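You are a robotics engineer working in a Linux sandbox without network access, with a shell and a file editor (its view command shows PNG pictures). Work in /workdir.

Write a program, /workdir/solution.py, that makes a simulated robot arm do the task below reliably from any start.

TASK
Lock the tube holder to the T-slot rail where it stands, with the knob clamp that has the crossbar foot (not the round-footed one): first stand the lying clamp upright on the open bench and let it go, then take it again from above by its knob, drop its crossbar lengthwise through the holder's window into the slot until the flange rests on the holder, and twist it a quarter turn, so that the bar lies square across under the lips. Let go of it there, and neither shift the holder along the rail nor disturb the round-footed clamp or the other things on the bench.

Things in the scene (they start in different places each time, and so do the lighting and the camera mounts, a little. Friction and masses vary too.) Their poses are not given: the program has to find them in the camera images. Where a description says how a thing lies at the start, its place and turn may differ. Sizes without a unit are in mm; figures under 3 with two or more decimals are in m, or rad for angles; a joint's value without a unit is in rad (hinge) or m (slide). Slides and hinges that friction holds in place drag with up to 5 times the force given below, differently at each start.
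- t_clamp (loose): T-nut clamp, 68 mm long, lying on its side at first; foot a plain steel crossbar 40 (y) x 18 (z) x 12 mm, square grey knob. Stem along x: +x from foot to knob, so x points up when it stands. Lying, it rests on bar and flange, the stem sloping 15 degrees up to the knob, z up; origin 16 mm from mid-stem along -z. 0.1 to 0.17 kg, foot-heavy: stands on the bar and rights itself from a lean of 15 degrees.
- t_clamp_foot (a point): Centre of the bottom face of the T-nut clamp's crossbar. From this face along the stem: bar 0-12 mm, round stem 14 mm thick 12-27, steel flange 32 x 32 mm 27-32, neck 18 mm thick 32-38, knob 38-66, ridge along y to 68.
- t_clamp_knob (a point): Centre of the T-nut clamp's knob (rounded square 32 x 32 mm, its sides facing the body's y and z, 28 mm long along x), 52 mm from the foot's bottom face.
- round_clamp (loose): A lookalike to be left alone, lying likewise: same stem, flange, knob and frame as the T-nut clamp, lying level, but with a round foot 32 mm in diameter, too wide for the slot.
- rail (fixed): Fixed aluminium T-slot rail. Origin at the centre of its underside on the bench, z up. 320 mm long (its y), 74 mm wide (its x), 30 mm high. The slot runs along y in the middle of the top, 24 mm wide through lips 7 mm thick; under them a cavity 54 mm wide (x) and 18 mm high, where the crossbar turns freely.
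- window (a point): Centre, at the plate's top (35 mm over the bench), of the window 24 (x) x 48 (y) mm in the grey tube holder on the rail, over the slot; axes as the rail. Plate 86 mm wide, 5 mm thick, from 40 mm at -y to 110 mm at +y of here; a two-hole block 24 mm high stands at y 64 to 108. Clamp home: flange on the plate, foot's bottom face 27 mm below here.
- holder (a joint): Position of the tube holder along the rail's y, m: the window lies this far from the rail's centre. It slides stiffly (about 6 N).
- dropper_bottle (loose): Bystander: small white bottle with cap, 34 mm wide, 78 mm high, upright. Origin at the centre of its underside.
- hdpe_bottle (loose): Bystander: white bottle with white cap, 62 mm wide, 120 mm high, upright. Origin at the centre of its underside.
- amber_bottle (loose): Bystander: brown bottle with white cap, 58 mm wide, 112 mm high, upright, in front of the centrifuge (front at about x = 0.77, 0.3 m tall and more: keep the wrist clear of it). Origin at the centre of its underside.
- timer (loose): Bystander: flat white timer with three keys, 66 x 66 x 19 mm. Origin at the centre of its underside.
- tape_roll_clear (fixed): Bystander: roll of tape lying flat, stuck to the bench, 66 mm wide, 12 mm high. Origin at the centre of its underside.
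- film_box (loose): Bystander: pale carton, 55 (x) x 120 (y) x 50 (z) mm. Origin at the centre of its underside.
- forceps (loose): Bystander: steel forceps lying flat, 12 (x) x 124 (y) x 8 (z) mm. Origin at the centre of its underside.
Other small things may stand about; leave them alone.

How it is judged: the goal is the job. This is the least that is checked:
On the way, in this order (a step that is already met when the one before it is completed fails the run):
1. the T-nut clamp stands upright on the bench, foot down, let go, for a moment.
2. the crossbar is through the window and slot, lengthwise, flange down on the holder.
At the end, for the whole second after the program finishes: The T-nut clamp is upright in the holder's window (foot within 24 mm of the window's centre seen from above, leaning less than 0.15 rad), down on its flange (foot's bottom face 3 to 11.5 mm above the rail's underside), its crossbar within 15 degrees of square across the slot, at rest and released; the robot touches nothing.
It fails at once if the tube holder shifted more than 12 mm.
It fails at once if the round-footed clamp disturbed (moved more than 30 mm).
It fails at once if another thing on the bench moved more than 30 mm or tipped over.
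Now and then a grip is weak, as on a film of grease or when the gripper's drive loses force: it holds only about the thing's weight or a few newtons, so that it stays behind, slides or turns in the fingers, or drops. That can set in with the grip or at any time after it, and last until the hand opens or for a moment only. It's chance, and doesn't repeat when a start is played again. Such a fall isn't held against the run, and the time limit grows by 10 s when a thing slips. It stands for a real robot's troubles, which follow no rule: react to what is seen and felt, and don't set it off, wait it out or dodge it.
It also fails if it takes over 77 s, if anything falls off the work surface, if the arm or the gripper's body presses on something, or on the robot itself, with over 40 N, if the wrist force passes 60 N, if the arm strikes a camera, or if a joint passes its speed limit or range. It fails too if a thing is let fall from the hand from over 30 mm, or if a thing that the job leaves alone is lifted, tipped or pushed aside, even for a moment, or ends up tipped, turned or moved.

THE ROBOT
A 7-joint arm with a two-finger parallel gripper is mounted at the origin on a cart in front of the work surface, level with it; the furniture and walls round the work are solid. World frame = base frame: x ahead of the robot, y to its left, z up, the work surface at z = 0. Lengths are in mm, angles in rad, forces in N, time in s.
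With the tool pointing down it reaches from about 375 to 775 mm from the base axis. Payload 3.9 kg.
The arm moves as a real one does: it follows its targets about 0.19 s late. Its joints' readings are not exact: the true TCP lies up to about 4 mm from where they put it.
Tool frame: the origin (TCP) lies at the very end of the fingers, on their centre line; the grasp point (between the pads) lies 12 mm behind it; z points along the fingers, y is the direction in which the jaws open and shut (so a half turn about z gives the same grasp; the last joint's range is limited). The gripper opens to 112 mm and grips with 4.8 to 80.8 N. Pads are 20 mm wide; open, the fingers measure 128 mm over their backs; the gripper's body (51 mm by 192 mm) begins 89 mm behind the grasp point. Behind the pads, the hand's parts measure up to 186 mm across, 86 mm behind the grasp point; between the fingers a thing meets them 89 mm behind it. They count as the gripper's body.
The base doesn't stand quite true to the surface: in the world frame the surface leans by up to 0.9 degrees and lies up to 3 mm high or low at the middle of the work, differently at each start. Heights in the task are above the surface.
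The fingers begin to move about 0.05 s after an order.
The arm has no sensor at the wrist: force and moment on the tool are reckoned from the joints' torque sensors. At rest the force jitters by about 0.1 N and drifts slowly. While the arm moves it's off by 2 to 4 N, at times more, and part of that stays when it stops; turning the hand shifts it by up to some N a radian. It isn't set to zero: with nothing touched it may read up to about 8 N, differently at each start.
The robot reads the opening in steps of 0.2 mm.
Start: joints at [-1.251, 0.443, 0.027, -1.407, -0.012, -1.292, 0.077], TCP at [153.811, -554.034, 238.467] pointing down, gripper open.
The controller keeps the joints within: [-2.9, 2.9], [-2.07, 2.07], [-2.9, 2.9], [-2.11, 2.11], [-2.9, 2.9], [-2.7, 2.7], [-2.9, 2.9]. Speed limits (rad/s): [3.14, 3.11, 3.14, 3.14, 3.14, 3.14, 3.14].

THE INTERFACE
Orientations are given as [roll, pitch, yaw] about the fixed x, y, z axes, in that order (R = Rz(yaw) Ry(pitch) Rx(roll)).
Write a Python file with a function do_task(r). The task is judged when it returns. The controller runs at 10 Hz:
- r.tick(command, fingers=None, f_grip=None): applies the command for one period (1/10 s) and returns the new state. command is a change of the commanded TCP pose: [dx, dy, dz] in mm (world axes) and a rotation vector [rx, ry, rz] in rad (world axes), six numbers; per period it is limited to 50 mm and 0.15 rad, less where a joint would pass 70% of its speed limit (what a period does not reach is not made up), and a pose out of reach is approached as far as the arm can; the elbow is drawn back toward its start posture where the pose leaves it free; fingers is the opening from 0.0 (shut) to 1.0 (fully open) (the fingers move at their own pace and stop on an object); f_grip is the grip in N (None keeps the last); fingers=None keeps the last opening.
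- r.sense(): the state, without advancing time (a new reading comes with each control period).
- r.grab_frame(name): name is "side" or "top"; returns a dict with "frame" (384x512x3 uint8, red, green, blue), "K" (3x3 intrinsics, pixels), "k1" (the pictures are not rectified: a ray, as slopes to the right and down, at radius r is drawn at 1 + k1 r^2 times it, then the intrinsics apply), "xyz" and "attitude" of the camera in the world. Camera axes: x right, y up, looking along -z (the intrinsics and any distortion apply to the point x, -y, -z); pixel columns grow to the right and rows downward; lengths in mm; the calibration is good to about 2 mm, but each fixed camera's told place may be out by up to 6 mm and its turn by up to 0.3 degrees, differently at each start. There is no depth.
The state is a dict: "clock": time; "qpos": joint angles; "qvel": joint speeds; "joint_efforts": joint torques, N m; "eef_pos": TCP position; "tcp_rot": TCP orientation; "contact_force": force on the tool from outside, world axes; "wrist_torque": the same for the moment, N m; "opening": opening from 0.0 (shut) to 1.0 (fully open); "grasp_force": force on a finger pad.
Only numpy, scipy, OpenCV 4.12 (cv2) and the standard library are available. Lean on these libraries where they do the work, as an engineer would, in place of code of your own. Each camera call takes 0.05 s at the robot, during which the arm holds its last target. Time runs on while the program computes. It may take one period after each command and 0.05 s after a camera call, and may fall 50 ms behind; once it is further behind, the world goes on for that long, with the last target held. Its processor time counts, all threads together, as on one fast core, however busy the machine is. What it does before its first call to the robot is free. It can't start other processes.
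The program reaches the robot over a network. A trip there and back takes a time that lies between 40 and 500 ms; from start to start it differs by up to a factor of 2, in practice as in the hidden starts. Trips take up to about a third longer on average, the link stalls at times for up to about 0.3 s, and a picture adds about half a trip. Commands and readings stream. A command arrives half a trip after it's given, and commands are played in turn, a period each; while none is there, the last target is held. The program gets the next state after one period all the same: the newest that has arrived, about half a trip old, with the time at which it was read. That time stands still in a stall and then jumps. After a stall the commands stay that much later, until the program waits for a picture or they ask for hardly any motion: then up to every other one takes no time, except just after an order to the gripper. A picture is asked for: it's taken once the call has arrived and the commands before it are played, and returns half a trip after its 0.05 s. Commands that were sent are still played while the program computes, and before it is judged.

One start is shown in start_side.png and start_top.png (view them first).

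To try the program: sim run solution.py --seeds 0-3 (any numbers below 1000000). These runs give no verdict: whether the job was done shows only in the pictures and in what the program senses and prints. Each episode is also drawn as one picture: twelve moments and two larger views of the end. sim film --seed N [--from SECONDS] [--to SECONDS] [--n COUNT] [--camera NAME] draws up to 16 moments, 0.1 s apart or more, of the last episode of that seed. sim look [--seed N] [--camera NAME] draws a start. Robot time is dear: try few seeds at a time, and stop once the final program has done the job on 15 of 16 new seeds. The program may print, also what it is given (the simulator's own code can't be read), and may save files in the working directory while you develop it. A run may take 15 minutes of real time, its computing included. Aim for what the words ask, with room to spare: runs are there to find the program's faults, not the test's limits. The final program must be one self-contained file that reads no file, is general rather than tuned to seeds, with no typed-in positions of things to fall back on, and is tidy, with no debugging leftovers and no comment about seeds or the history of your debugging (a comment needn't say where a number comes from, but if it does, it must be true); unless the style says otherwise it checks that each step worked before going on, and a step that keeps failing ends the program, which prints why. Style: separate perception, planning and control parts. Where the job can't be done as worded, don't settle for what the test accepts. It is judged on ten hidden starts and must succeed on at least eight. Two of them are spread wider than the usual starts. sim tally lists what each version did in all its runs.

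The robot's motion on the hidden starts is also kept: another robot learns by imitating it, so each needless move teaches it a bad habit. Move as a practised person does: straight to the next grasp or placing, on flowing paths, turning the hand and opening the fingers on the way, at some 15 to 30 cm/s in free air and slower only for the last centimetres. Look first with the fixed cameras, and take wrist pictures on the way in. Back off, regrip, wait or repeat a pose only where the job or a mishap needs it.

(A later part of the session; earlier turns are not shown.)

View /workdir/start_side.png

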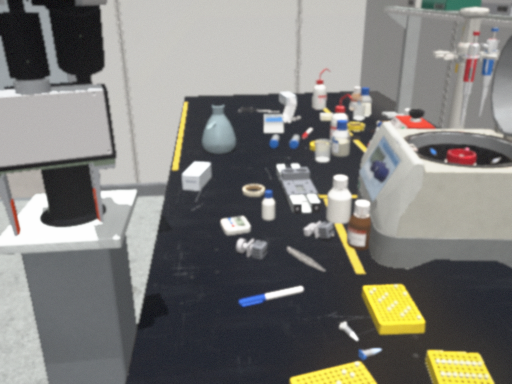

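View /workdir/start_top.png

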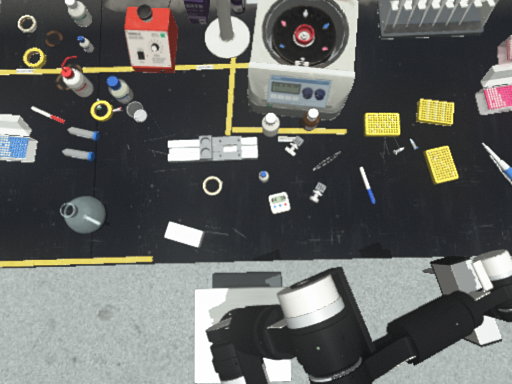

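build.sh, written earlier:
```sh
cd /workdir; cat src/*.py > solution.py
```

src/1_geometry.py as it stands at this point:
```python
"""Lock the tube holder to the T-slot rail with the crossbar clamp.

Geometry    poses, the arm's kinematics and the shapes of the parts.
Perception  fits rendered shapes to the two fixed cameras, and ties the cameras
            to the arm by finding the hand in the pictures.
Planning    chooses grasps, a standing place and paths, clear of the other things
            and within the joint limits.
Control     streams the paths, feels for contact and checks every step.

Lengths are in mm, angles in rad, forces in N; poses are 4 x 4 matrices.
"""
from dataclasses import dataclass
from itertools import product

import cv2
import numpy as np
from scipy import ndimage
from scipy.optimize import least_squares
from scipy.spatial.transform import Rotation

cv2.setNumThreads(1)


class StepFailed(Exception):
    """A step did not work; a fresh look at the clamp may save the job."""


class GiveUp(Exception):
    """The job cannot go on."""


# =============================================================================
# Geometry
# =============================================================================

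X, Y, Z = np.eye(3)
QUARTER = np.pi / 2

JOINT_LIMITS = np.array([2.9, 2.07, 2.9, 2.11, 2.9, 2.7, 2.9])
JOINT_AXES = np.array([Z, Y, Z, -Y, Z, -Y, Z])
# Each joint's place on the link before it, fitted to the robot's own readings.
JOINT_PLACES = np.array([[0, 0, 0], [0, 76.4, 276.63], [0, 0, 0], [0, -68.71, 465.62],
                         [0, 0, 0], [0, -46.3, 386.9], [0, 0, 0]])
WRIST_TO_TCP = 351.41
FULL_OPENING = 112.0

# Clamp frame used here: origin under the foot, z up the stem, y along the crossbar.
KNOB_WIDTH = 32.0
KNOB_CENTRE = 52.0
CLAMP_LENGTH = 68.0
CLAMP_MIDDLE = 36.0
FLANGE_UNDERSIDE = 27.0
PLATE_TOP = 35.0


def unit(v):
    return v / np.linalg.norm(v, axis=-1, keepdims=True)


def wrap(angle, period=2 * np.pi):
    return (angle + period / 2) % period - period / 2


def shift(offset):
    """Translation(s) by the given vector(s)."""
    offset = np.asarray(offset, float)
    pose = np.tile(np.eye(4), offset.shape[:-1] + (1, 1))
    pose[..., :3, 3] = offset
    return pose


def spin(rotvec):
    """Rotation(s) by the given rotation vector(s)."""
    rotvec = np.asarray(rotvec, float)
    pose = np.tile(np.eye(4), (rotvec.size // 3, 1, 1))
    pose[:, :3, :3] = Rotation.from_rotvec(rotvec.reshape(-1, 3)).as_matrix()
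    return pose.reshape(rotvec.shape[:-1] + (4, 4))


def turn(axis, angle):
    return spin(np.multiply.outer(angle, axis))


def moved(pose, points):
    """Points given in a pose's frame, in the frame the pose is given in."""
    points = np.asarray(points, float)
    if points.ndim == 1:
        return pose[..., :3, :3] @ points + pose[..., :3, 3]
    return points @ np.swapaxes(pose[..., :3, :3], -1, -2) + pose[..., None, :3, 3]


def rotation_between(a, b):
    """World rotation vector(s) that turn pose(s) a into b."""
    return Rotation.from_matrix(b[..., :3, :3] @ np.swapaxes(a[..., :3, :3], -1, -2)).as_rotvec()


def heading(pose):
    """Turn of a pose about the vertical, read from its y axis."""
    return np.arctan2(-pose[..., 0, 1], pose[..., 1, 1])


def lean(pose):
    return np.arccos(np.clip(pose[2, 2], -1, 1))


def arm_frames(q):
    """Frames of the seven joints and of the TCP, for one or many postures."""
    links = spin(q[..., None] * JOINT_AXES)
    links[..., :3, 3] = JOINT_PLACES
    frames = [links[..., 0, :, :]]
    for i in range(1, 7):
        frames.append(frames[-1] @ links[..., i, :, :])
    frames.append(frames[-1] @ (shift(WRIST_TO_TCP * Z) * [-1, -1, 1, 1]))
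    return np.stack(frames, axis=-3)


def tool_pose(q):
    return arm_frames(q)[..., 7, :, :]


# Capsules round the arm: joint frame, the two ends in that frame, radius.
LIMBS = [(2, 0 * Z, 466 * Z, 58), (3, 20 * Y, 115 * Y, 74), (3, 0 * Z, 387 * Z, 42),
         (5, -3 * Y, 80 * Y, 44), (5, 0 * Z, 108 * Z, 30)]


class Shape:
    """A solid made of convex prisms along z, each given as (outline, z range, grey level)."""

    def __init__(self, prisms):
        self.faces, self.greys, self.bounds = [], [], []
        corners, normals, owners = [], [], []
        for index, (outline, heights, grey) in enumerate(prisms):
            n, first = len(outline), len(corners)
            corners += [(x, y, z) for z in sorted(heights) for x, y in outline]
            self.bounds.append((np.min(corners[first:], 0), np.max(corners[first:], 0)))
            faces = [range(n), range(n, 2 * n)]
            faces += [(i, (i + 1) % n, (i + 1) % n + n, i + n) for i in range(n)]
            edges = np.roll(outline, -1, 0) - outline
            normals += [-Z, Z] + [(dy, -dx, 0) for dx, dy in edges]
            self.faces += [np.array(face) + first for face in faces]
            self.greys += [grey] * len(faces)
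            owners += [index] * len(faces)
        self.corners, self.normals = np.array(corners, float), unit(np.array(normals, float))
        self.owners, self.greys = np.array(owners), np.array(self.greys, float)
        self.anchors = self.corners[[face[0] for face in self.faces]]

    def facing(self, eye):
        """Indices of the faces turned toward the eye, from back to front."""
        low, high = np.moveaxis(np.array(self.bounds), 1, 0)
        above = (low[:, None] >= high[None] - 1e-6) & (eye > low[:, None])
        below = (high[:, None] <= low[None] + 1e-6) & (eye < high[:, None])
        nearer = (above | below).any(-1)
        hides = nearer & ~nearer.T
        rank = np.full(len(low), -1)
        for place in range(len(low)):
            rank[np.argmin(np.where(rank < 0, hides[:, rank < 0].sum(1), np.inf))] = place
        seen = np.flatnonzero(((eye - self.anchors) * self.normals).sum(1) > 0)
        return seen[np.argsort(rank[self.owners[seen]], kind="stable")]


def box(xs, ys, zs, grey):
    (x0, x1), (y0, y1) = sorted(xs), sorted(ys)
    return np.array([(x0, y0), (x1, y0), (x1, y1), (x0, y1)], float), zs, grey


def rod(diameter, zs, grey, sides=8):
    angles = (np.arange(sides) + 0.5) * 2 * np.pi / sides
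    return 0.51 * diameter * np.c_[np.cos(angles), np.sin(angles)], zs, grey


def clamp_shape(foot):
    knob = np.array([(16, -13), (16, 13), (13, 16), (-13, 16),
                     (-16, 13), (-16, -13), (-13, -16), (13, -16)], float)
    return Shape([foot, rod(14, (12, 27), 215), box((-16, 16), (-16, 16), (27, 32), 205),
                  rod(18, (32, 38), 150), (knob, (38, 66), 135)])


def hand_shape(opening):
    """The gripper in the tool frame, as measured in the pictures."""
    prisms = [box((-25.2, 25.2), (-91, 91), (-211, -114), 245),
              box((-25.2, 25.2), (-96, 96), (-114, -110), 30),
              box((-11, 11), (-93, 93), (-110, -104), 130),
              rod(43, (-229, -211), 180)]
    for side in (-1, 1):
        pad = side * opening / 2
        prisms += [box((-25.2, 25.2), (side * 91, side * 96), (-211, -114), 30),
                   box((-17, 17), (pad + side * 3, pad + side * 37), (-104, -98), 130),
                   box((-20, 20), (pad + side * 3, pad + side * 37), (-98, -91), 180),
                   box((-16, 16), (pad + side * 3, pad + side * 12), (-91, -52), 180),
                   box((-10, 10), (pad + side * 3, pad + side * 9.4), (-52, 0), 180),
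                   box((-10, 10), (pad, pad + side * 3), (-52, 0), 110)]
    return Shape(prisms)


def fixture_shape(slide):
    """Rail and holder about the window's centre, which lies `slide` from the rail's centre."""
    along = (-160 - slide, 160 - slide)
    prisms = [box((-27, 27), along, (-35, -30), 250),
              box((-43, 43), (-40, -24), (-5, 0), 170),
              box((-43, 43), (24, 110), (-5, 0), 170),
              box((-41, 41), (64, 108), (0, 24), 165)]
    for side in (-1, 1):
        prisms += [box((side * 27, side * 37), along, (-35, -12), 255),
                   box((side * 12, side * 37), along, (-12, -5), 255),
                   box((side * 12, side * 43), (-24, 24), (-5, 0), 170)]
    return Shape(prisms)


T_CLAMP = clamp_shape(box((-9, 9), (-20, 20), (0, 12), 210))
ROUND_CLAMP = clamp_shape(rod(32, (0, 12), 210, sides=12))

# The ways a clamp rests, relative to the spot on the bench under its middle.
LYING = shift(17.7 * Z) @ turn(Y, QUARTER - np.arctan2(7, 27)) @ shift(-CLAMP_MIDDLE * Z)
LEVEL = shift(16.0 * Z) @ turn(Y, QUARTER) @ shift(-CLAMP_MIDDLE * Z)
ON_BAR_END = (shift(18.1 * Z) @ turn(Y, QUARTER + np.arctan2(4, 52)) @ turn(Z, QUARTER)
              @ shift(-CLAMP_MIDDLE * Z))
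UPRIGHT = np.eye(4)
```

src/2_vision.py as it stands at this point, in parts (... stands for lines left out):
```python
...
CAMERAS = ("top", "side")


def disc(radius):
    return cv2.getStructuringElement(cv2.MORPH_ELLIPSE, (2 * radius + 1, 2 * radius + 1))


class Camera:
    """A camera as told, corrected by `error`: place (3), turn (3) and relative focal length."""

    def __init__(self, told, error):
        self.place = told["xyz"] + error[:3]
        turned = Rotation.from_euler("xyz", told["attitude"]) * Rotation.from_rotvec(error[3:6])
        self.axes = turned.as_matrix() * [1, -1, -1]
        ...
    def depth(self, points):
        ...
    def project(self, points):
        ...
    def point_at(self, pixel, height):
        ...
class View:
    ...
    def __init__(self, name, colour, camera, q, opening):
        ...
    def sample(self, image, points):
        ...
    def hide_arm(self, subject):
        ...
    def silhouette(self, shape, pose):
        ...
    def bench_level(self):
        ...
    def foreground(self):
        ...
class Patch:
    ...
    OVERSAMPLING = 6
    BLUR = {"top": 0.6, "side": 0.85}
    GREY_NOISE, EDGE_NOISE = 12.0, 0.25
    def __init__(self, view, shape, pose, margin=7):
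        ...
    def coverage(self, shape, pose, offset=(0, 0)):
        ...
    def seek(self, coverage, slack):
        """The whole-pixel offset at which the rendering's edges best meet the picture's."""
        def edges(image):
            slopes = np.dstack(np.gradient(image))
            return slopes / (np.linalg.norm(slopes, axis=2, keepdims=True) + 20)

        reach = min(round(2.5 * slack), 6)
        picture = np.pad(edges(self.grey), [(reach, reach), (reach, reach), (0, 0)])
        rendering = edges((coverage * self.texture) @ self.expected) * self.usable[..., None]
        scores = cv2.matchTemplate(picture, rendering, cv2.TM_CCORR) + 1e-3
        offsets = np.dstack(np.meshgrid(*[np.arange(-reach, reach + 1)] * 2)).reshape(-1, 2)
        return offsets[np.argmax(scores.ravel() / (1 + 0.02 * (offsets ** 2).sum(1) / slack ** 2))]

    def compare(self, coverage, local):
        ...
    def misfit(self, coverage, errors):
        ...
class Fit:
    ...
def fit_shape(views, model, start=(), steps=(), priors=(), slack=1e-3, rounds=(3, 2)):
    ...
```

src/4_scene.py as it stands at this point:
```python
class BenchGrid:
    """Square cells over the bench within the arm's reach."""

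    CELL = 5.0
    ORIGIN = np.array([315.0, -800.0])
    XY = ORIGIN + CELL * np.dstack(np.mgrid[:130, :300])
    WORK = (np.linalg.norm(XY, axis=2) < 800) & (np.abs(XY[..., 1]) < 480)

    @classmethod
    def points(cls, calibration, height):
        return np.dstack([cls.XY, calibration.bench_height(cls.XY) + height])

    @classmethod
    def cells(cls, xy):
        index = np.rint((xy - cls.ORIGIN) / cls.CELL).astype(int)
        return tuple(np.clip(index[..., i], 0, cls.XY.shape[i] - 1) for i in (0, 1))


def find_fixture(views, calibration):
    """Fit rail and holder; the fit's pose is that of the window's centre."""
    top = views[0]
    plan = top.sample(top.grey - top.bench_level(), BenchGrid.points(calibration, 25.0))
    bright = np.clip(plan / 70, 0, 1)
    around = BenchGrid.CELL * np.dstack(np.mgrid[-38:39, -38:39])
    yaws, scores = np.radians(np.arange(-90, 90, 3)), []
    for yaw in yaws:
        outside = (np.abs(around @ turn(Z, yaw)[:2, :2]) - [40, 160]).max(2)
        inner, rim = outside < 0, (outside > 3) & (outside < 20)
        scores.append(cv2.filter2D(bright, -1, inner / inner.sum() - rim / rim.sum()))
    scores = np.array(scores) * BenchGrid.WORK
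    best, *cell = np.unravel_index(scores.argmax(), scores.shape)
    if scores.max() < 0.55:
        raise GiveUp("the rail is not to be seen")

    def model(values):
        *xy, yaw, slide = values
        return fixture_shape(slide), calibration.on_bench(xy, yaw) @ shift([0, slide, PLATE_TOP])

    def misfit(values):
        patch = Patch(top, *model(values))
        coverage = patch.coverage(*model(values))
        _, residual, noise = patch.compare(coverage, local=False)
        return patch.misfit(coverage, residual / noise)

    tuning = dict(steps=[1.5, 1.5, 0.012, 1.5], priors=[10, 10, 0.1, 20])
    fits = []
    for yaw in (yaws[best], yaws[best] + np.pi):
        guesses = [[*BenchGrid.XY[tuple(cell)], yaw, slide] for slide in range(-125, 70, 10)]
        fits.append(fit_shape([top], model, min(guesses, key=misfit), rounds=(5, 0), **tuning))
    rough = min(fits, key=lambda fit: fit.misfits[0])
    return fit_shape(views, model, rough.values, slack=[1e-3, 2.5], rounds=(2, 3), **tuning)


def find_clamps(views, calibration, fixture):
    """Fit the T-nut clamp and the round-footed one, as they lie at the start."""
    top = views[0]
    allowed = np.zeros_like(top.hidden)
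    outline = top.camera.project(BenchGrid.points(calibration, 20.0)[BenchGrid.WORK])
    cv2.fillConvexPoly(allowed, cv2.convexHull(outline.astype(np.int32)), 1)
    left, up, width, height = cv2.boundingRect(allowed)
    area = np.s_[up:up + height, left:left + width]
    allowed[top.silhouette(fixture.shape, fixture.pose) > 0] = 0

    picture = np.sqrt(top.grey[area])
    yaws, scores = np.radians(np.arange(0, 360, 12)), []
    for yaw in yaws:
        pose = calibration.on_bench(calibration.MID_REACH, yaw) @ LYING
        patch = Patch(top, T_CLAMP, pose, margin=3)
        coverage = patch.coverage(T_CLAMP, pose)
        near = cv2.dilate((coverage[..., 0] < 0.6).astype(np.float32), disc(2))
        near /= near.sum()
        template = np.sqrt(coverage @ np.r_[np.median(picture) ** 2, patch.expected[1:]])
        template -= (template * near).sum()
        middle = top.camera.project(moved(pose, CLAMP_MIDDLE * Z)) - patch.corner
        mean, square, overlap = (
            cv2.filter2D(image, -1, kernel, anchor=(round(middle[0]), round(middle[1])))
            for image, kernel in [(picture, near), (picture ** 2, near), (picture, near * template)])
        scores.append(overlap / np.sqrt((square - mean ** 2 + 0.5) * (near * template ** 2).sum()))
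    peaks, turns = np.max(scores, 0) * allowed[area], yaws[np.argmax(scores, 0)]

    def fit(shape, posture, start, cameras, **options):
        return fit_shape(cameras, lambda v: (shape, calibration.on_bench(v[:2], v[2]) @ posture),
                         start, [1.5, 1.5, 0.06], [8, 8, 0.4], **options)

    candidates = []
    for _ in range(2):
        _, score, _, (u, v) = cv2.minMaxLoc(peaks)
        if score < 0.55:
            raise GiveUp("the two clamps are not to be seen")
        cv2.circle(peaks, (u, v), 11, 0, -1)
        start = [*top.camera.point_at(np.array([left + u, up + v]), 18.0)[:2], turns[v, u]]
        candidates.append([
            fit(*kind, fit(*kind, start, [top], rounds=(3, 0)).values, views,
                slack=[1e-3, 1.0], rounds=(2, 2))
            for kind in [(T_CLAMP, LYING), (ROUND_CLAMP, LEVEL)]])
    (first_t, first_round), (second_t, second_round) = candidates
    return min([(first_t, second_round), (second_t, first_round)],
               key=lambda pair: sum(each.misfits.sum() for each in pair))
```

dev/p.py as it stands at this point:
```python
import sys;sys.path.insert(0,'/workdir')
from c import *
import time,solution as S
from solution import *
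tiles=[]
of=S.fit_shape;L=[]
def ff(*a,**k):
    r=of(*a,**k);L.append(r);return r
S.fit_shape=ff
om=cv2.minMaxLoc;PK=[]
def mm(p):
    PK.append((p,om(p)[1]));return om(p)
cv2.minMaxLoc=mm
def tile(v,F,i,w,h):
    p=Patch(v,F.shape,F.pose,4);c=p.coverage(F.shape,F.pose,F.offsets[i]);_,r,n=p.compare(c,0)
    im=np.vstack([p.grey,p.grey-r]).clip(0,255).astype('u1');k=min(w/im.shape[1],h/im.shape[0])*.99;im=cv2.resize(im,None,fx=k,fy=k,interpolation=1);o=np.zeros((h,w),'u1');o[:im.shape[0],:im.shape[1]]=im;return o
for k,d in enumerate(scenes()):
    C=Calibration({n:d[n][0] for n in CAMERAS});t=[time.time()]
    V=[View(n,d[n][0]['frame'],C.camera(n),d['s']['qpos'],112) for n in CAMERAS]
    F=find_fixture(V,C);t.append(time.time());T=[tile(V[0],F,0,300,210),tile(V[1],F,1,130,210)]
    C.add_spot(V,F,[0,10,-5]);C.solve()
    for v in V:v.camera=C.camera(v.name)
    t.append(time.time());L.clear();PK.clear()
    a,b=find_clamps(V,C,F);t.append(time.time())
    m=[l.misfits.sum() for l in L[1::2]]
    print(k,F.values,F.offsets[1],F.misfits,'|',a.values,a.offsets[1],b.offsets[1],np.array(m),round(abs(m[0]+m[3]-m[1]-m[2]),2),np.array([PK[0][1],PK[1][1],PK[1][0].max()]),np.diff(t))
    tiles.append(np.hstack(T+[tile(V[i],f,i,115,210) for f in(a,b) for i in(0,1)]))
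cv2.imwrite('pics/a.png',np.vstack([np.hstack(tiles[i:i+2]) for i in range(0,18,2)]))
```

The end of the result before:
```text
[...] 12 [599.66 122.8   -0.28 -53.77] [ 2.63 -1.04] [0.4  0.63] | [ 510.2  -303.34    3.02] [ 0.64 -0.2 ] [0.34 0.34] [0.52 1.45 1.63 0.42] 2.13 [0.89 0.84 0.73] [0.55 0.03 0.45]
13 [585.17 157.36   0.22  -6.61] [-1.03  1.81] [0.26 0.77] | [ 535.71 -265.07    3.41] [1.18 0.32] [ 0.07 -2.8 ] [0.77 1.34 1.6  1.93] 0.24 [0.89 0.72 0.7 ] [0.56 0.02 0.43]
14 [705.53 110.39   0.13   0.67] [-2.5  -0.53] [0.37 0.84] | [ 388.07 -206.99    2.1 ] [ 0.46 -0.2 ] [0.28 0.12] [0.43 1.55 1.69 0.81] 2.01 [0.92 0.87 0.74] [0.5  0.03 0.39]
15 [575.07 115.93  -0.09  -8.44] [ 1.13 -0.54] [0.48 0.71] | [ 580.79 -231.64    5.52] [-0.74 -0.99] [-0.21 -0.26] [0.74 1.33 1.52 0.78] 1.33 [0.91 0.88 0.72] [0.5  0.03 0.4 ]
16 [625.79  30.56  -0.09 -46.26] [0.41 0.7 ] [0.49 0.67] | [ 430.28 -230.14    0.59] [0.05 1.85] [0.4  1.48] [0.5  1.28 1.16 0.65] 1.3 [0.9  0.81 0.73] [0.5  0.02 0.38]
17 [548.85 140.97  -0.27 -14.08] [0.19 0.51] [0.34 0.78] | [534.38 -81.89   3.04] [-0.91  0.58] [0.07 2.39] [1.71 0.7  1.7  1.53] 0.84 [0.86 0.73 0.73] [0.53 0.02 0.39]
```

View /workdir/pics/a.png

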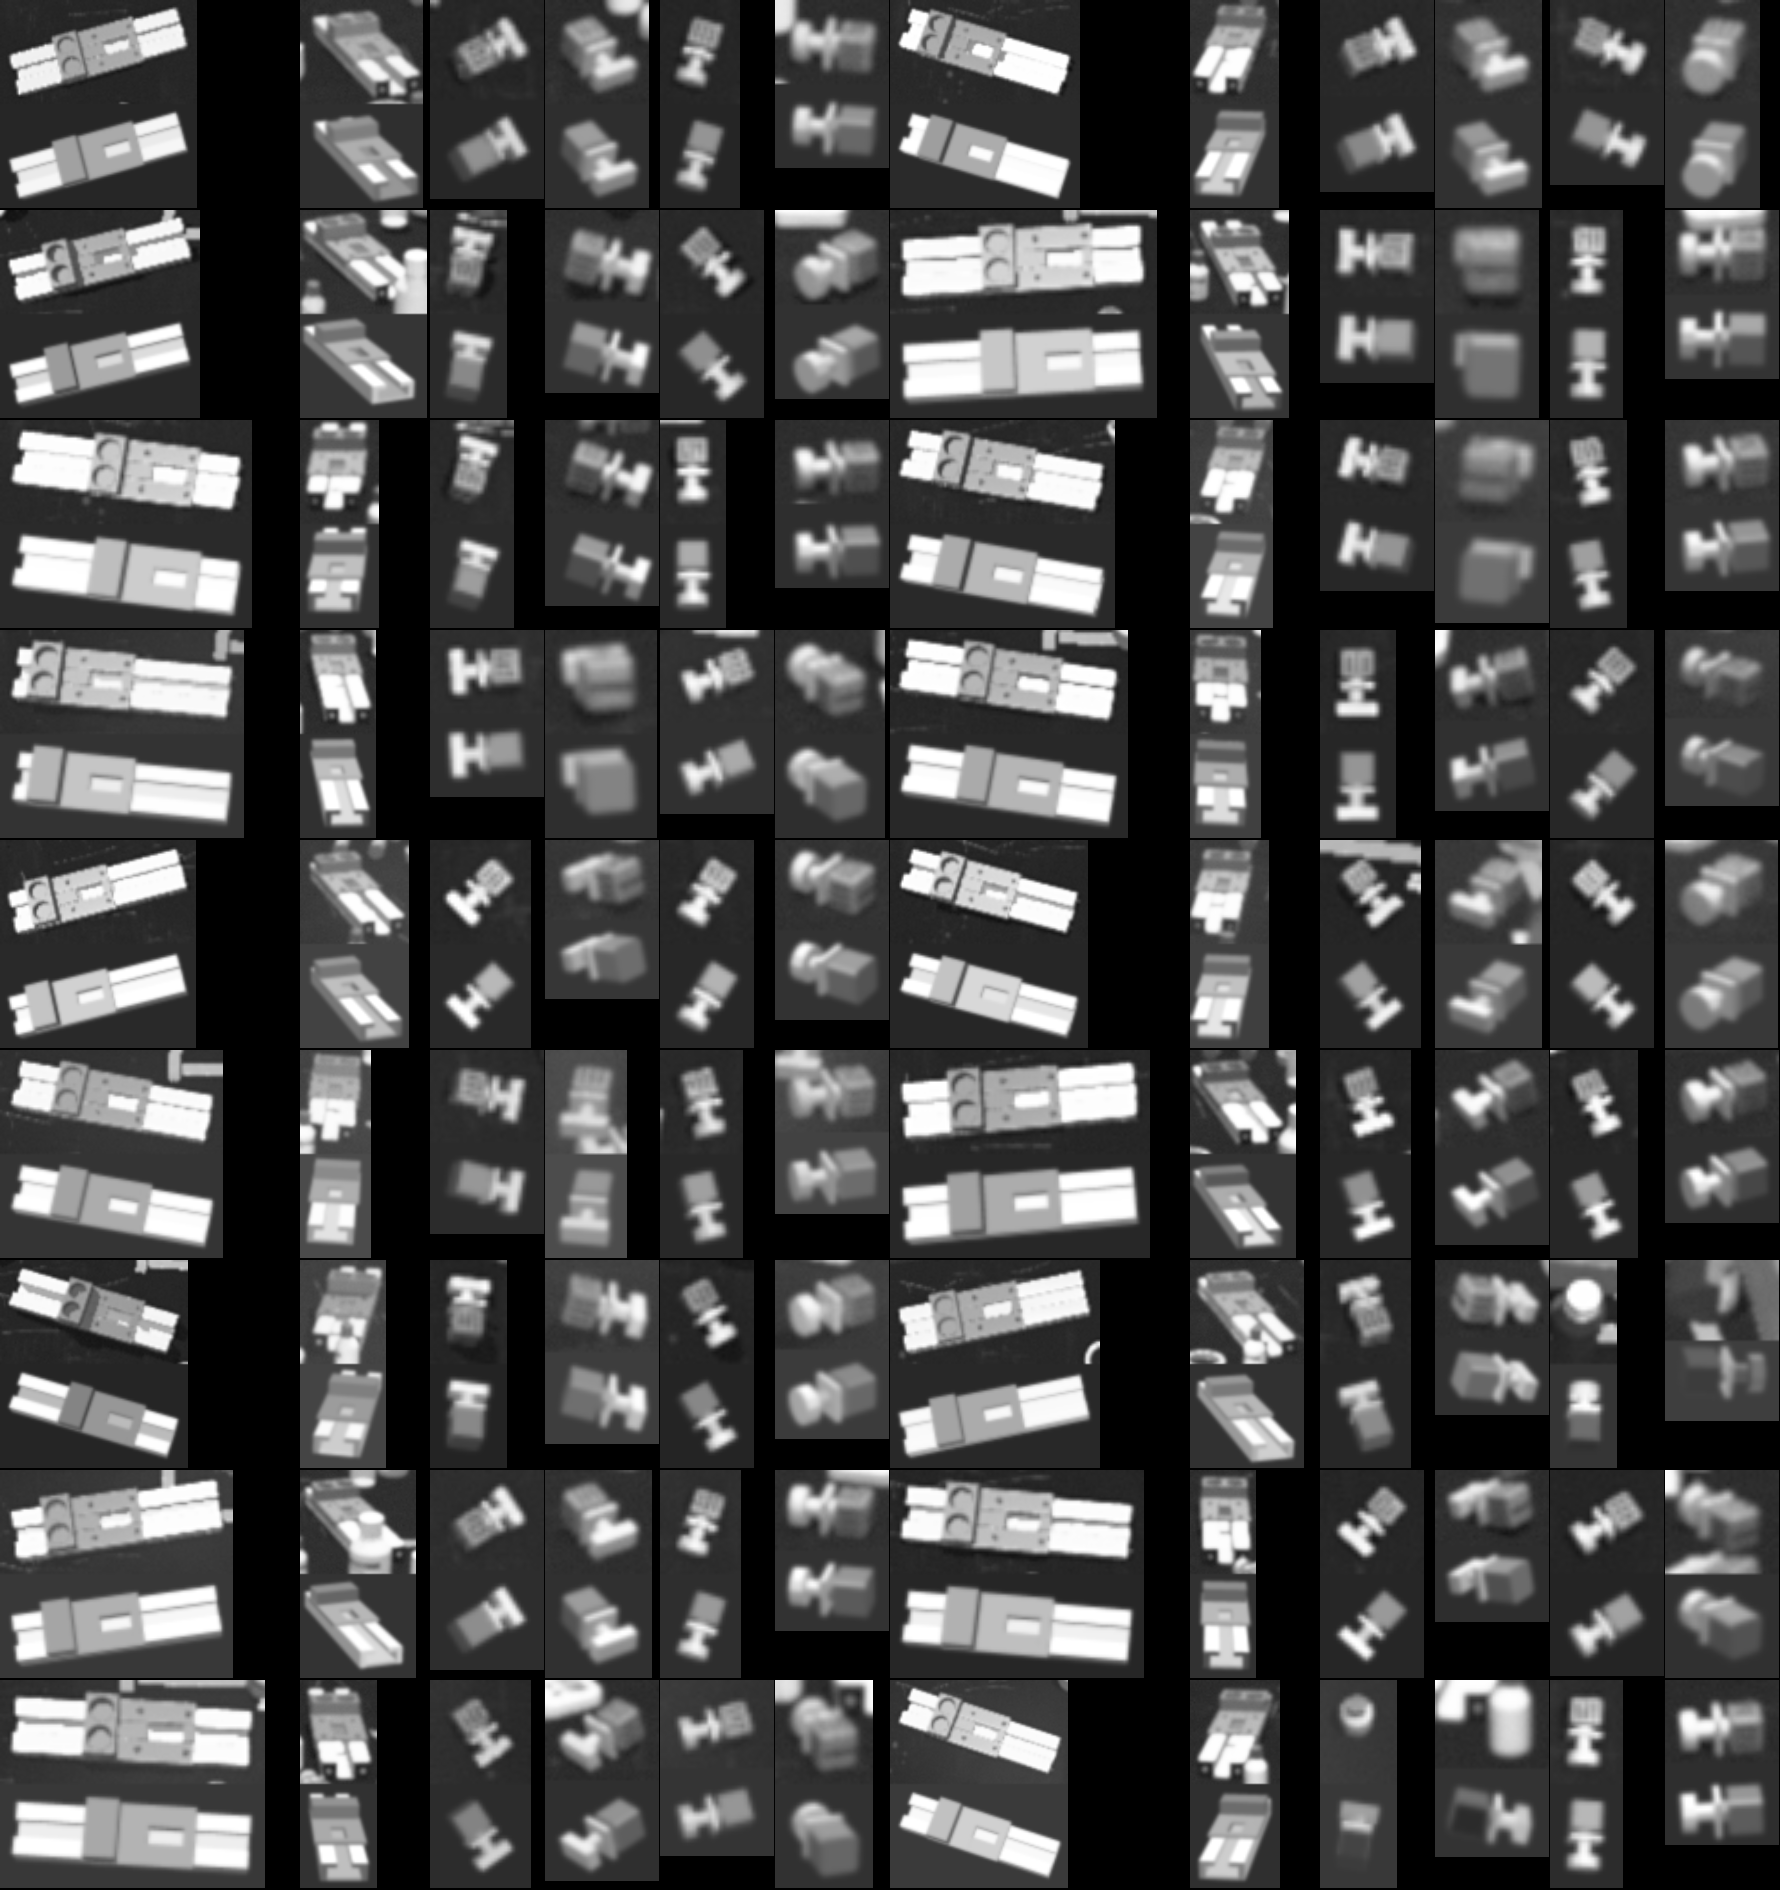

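```bash
cd /workdir; python3 - <<'E'
p='src/1_geometry.py';s=open(p).read()
a=s.index('def fixture_shape');b=s.index('T_CLAMP =')
s=s[:a]+'''def fixture_shape(slide):
    """Rail and holder about the window's centre, which lies `slide` from the rail's centre."""
    near, far = -160 - slide, 160 - slide
    prisms = [box((-27, 27), (near, -40), (-35, -30), 250),
              box((-27, 27), (-40, 30), (-35, -30), 230),
              box((-27, 27), (30, 80), (-35, -30), 150),
              box((-27, 27), (80, far), (-35, -30), 250),
              box((-43, 43), (-40, -24), (-5, 0), 170),
              box((-43, 43), (24, 110), (-5, 0), 170),
              box((-41, 41), (64, 108), (0, 24), 165)]
    for side in (-1, 1):
        prisms += [box((side * 27, side * 37), (near, far), (-35, -12), 220),
                   box((side * 12, side * 37), (near, far), (-12, -5), 255),
                   box((side * 13, side * 37), (near - 2, near), (-35, -5), 30),
                   box((side * 13, side * 37), (far, far + 2), (-35, -5), 30),
                   box((side * 12, side * 43), (-24, 24), (-5, 0), 170)]
    return Shape(prisms)


'''+s[b:]
s=s.replace('def fixture_shape','@lru_cache(maxsize=8)\ndef fixture_shape').replace('from itertools','from functools import lru_cache\nfrom itertools')
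open(p,'w').write(s)

p='src/2_vision.py';s=open(p).read()
s=s.replace('''        def edges(image):
            slopes = np.dstack(np.gradient(image))
            return slopes / (np.linalg.norm(slopes, axis=2, keepdims=True) + 20)

''','')
s=s.replace('''class Camera:''','''def edges(image):
    """Image gradient, levelled off so that all clear edges count alike."""
    slopes = np.dstack(np.gradient(image))
    return slopes / (np.linalg.norm(slopes, axis=2, keepdims=True) + 20)


class Camera:''')
open(p,'w').write(s)

p='src/4_scene.py';s=open(p).read()
s=s[:s.index('def find_fixture')]+'''def find_fixture(views, calibration):
    """Fit rail and holder; the fit's pose is that of the window's centre."""
    top = views[0]
    plan = top.sample(top.grey - top.bench_level(), BenchGrid.points(calibration, 25.0))
    bright = cv2.pyrDown(np.clip(plan / 70, 0, 1))
    around = 2 * BenchGrid.CELL * np.dstack(np.mgrid[-19:20, -19:20])
    yaws, scores = np.radians(np.arange(-90, 90, 3)), []
    for yaw in yaws:
        outside = (np.abs(around @ turn(Z, yaw)[:2, :2]) - [40, 160]).max(2)
        inner, rim = outside < 0, (outside > 5) & (outside < 24)
        scores.append(cv2.filter2D(bright, -1, inner / inner.sum() - rim / rim.sum()))
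    scores = np.array(scores) * BenchGrid.WORK[::2, ::2]
    best, row, column = np.unravel_index(scores.argmax(), scores.shape)
    if scores.max() < 0.5:
        raise GiveUp("the rail is not to be seen")
    centre, yaw = BenchGrid.XY[2 * row, 2 * column], yaws[best]

    # The holder's plate is the darkest stretch of its length along the lips.
    along = np.arange(-160, 161, 2.0)
    lips = np.dstack(np.meshgrid(along, [-30, -22, 22, 30]) + (np.full((4, len(along)), PLATE_TOP),))
    profile = top.sample(top.grey, moved(calibration.on_bench(centre, yaw), lips)).mean(0)
    plate_middle = along[37 + np.convolve(profile, np.ones(75), "valid").argmin()]

    def model(values):
        *xy, rail_yaw, slide = values
        return (fixture_shape(slide),
                calibration.on_bench(xy, rail_yaw) @ shift([0, slide, PLATE_TOP]))

    tuning = dict(steps=[1.5, 1.5, 0.012, 1.5], priors=[10, 10, 0.1, 20])
    either_way = [fit_shape([top], model, [*centre, yaw + flip, sign * plate_middle - 35],
                            rounds=(5, 0), **tuning) for flip, sign in [(0, 1), (np.pi, -1)]]
    rough = min(either_way, key=lambda fit: fit.misfits[0])
    return fit_shape(views, model, rough.values, slack=[1e-3, 2.5], rounds=(1, 4), **tuning)


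def clamp_candidates(top, calibration, fixture):
    """Places and turns (x, y, yaw) at which the top view looks like a lying clamp, best first."""
    allowed = np.zeros_like(top.hidden)
    outline = top.camera.project(BenchGrid.points(calibration, 20.0)[BenchGrid.WORK])
    cv2.fillConvexPoly(allowed, cv2.convexHull(outline.astype(np.int32)), 1)
    left, up, width, height = cv2.boundingRect(allowed)
    area = np.s_[up:up + height, left:left + width]
    allowed[top.silhouette(fixture.shape, fixture.pose) > 0] = 0

    picture = cv2.split(edges(top.grey[area]))
    yaws, scores = np.radians(np.arange(0, 360, 12)), []
    for yaw in yaws:
        pose = calibration.on_bench(calibration.MID_REACH, yaw) @ LYING
        patch = Patch(top, T_CLAMP, pose, margin=2)
        template = edges(patch.coverage(T_CLAMP, pose)
                         @ np.r_[np.median(top.grey[area]), patch.expected[1:]])
        u, v = top.camera.project(moved(pose, CLAMP_MIDDLE * Z)) - patch.corner
        scores.append(sum(cv2.filter2D(picture[i], -1, template[..., i], anchor=(round(u), round(v)))
                          for i in (0, 1)) / (template ** 2).sum())
    peaks, turns = np.max(scores, 0) * allowed[area], yaws[np.argmax(scores, 0)]
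    for _ in range(6):
        u, v = cv2.minMaxLoc(peaks)[3]
        cv2.circle(peaks, (u, v), 10, 0, -1)
        yield [*top.camera.point_at(np.array([left + u, up + v]), 18.0)[:2], turns[v, u]]


def find_clamps(views, calibration, fixture):
    """Fit the T-nut clamp and the round-footed one, as they lie at the start."""
    def fit(shape, posture, start):
        def model(values):
            return shape, calibration.on_bench(values[:2], values[2]) @ posture

        tuning = dict(steps=[1.5, 1.5, 0.06], priors=[8, 8, 0.4])
        rough = fit_shape(views[:1], model, start, rounds=(3, 0), **tuning)
        return fit_shape(views, model, rough.values, slack=[1e-3, 1.0], rounds=(1, 2), **tuning)

    def misfit(pair):
        return sum(each.misfits.mean() for each in pair)

    fits = []
    for start in clamp_candidates(views[0], calibration, fixture):
        fits.append((fit(T_CLAMP, LYING, start), fit(ROUND_CLAMP, LEVEL, start)))
        pairs = sorted(((a[0], b[1]) for a, b in permutations(fits, 2)), key=misfit)
        if pairs and misfit(pairs[0]) < 0.8:
            break
    if pairs[0][0].misfits.min() > 0.8:
        raise GiveUp("the T-nut clamp is not to be seen")
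    return pairs[0]


class Obstacles:
    """Heights of all but the T-nut clamp over the bench, and the distances to them."""

    LAYERS = BenchGrid.CELL * np.arange(80)
    HORIZON = 40.0
    FLAT, SHOULDER, BOTTLE, TALL = 10.0, 100.0, 122.0, 330.0
    CENTRIFUGE_FROM_X = 745.0

    def __init__(self, views, calibration, clamp, known):
        """`clamp` and each of `known` are (shape, pose); the rest is carved from the views."""
        self.calibration = calibration
        top, side = views
        masks = [view.foreground() for view in views]
        masks[0] = ndimage.binary_fill_holes(np.pad(masks[0], 1))[1:-1, 1:-1].astype(np.uint8) \\
            & cv2.morphologyEx(masks[0], cv2.MORPH_CLOSE, disc(2))
        for shape, pose in [clamp, *known]:
            masks[0][cv2.dilate(top.silhouette(shape, pose), disc(2)) > 0] = 0
        masks[1] = cv2.dilate(masks[1], disc(1))

        footprint = top.sample(masks[0], BenchGrid.points(calibration, 0.0))
        standing, heights = footprint.copy(), self.FLAT * footprint
        for level in np.arange(10.0, self.BOTTLE, 10.0):
            for view, mask in zip(views, masks):
                standing &= view.sample(mask, BenchGrid.points(calibration, level))
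            if level > 20:
                standing = cv2.morphologyEx(standing, cv2.MORPH_OPEN, disc(1))
            heights[standing > 0] = min(level + 10, self.BOTTLE)
        bulky = cv2.morphologyEx(footprint & (BenchGrid.XY[..., 0] > self.CENTRIFUGE_FROM_X),
                                 cv2.MORPH_OPEN, np.ones((9, 21)))
        heights[np.maximum.accumulate(bulky, axis=0) > 0] = self.TALL
        for shape, pose in known:
            corners = moved(pose, shape.corners)
            tops = corners[:, 2] - calibration.bench_height(corners[:, :2])
            cells = np.int32(BenchGrid.cells(corners[:, :2]))[::-1].T
            drawn = np.zeros_like(heights)
            for face in sorted(shape.faces, key=lambda face: tops[face].max()):
                cv2.fillConvexPoly(drawn, cells[face], tops[face].max())
            heights = np.maximum(heights, drawn)
        self.heights = heights

        beside = BenchGrid.CELL * np.array([
            cv2.distanceTransform((heights <= level).astype(np.uint8), cv2.DIST_L2, 5)
            for level in self.LAYERS - BenchGrid.CELL / 2 * (self.LAYERS > 0)])
        beside = np.minimum(beside, self.HORIZON) ** 2
        squares = beside.copy()
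        for up in range(1, round(self.HORIZON / BenchGrid.CELL)):
            np.minimum(squares[up:], beside[:-up] + (up * BenchGrid.CELL) ** 2, out=squares[up:])
        self.distances = np.sqrt(squares)

    def distance(self, points):
        """Distance from world points to the nearest thing, up to the horizon."""
        over = points[..., 2] - self.calibration.bench_height(points[..., :2])
        layer = np.clip(np.rint(over / BenchGrid.CELL).astype(int), 0, len(self.LAYERS) - 1)
        return self.distances[(layer, *BenchGrid.cells(points[..., :2]))]


'''
open(p,'w').write(s)
E
sed -i 's/import product/import permutations, product/' src/1_geometry.py; sh dev/build.sh
python3 - <<'E'
s=open('/workdir/dev/p.py').read()
s=s.replace("    m=[l.m","""    sp=[C.add_spot(V,f,[0,0,36]) for f in(a,b)];C.solve()
    for v in V:v.camera=C.camera(v.name)
    W=C.spot_pose(ws);O=Obstacles(V,C,(T_CLAMP,C.spot_pose(sp[0])),[(ROUND_CLAMP,C.spot_pose(sp[1])),(F.shape,W)]);t.append(time.time())
    h=cv2.applyColorMap((O.heights*1.8).clip(0,255).astype('u1'),cv2.COLORMAP_TURBO);o=V[0].sample(V[0].colour,BenchGrid.points(C,0.))[...,::-1]
    H.append(cv2.resize((h*.7+o*.3).astype('u1')[::-1,::-1][15:,40:250],None,fx=2.5,fy=2.5,interpolation=0))
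    m=[l.m""").replace("C.add_spot(V,F","ws=C.add_spot(V,F").replace("tiles=[]","tiles=[];H=[]")
s+="cv2.imwrite('pics/b.png',np.vstack([np.hstack(H[i:i+3]) for i in range(0,18,3)]))\n"
open('/workdir/dev/p.py','w').write(s)
E
export OPENBLAS_NUM_THREADS=1; python3 dev/p.py
```

View /workdir/pics/b.png

```text
0 [ 488.23  245.78    3.42 -121.07] [3.13 2.41] [0.65 0.69] | [ 502.61 -212.3     2.05] [0.19 0.66] [0.37 0.69] [0.44 1.5  1.46 0.52] 1.99 [0.91 0.79 0.67] [0.38 0.03 0.3  0.16]
1 [561.02 240.35  -0.28  45.42] [-3.11  1.08] [0.54 0.55] | [519.61 -90.44   1.99] [ 1.56 -1.45] [ 1.58 -1.05] [0.4  1.41 1.6  0.36] 2.24 [0.92 0.83 0.67] [0.36 0.03 0.29 0.14]
2 [672.49 156.62   0.22  47.89] [4.47 4.41] [0.88 0.8 ] | [ 527.49 -258.66    2.87] [ 2.96 -0.89] [-4.77 -3.48] [1.83 1.88 1.67 0.98 2.17 3.17 2.05 2.12 2.12 2.02 2.11 2.19] 0.74 [0.89 0.83 0.58] [0.32 0.04 0.5  0.12]
3 [ 633.45   92.85    3.19 -116.88] [0.63 2.05] [0.63 0.78] | [ 571.88 -182.98    4.6 ] [ 0.08 -0.73] [0.58 0.39] [0.66 1.05 1.64 0.72] 1.31 [0.96 0.86 0.71] [0.28 0.02 0.29 0.12]
4 [ 553.69  244.41    2.98 -117.89] [-1.69 -1.71] [0.69 0.83] | [ 569.14 -311.62    2.78] [2.88 2.05] [1.97 0.93] [1.64 0.66 0.67 1.63] 1.94 [0.86 0.86 0.65] [0.29 0.02 0.29 0.14]
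5 [605.79 260.56  -0.25  31.73] [-0.21  2.86] [0.6 0.6] | [557.66 -98.13   4.38] [ 1.75 -3.23] [ 2.23 -3.16] [0.77 1.28 1.39 0.58] 1.32 [0.95 0.86 0.66] [0.33 0.03 0.32 0.13]
6 [650.21 177.42  -0.08  37.05] [ 1.29 -0.41] [0.6  0.41] | [ 507.87 -181.18    4.79] [-1.02 -2.36] [-1.02 -1.54] [0.69 1.48 1.46 0.7 ] 1.56 [0.96 0.8  0.68] [0.3  0.03 0.28 0.13]
7 [ 643.96   94.02    2.98 -125.15] [-2.72 -0.43] [0.73 0.56] | [ 445.91 -191.86   -0.01] [0.72 0.15] [0.59 0.02] [0.6  1.15 1.24 0.55] 1.24 [0.93 0.79 0.66] [0.3  0.03 0.29 0.11]
8 [615.42 255.03   0.16  44.3 ] [2.04 3.64] [0.69 0.61] | [ 541.02 -188.29    5.35] [-1.09 -2.28] [-0.78 -2.67] [0.77 1.32 1.4  0.59] 1.35 [0.95 0.87 0.65] [0.31 0.03 0.3  0.13]
9 [ 552.22  247.61   -0.21 -118.59] [-3.1   1.53] [0.74 0.54] | [ 660.68 -100.13    0.77] [-1.45 -0.89] [-1.71 -1.67] [1.63 0.47 0.82 1.52] 1.86 [0.92 0.89 0.67] [0.31 0.03 0.28 0.13]
10 [ 656.21  138.21   -0.22 -122.89] [-0.08 -0.64] [0.52 0.55] | [ 490.29 -222.11    1.33] [-0.49 -1.15] [-0.57 -1.  ] [0.55 1.37 1.37 0.52] 1.68 [0.93 0.9  0.69] [0.29 0.02 0.28 0.11]
11 [633.34 236.15   0.12  45.37] [-2.71  1.09] [0.66 0.84] | [ 505.52 -240.04    0.38] [ 0.88 -1.77] [ 0.9  -1.45] [0.62 1.4  1.64 0.55] 1.87 [0.96 0.88 0.65] [0.28 0.03 0.27 0.14]
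12 [ 600.36  121.81    2.86 -117.75] [ 1.89 -0.39] [0.63 0.7 ] | [ 509.13 -303.85    3.02] [ 1.45 -0.97] [ 1.18 -0.4 ] [0.53 1.51 1.66 0.43] 2.21 [0.88 0.83 0.72] [0.35 0.03 0.31 0.13]
13 [584.77 157.56   0.22  33.36] [2.83 5.74] [0.44 1.  ] | [ 540.93 -268.73    3.42] [-3.03 -3.57] [-3.46 -3.69] [0.91 1.49 2.3  2.   1.66 2.02 1.69 1.26 2.41 2.7  1.54 1.93] 0.88 [0.87 0.62 0.56] [0.33 0.03 0.47 0.12]
14 [ 704.35  111.37    0.12 -121.83] [-1.64  1.25] [0.61 1.11] | [ 388.9  -208.52    2.1 ] [-0.37 -2.02] [-0.67 -1.68] [0.43 1.55 1.57 0.81] 1.87 [0.96 0.9  0.71] [0.31 0.02 0.29 0.13]
15 [575.95 116.31  -0.09  30.85] [0.71 3.52] [0.71 0.77] | [ 580.04 -234.85    5.53] [ 0.13 -4.08] [ 0.45 -3.64] [1.21 1.62 1.49 0.9  1.92 2.52 1.96 2.17 1.58 2.19 1.68 2.19] 1.0 [0.95 0.82 0.52] [0.28 0.03 0.44 0.11]
16 [625.34  31.96   3.05  51.64] [0.84 1.93] [0.62 0.93] | [ 430.67 -231.27    0.6 ] [-0.28  0.54] [0.   0.18] [0.48 1.3  1.13 0.64] 1.3 [0.92 0.72 0.69] [0.27 0.02 0.29 0.11]
17 [548.04 139.12  -0.26  41.54] [-0.69  2.95] [0.63 0.71] | [ 664.91 -138.81    5.22] [ 1.18 -0.78] [ 1.22 -0.13] [1.73 0.69 1.31 1.7  1.83 1.78 2.02 2.07 1.79 1.92 1.95 2.07] 1.43 [0.9  0.77 0.48] [0.34 0.03 0.48 0.13]
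/workdir/solution.py:689: RuntimeWarning: overflow encountered in multiply
  beside = BenchGrid.CELL * np.array([
```

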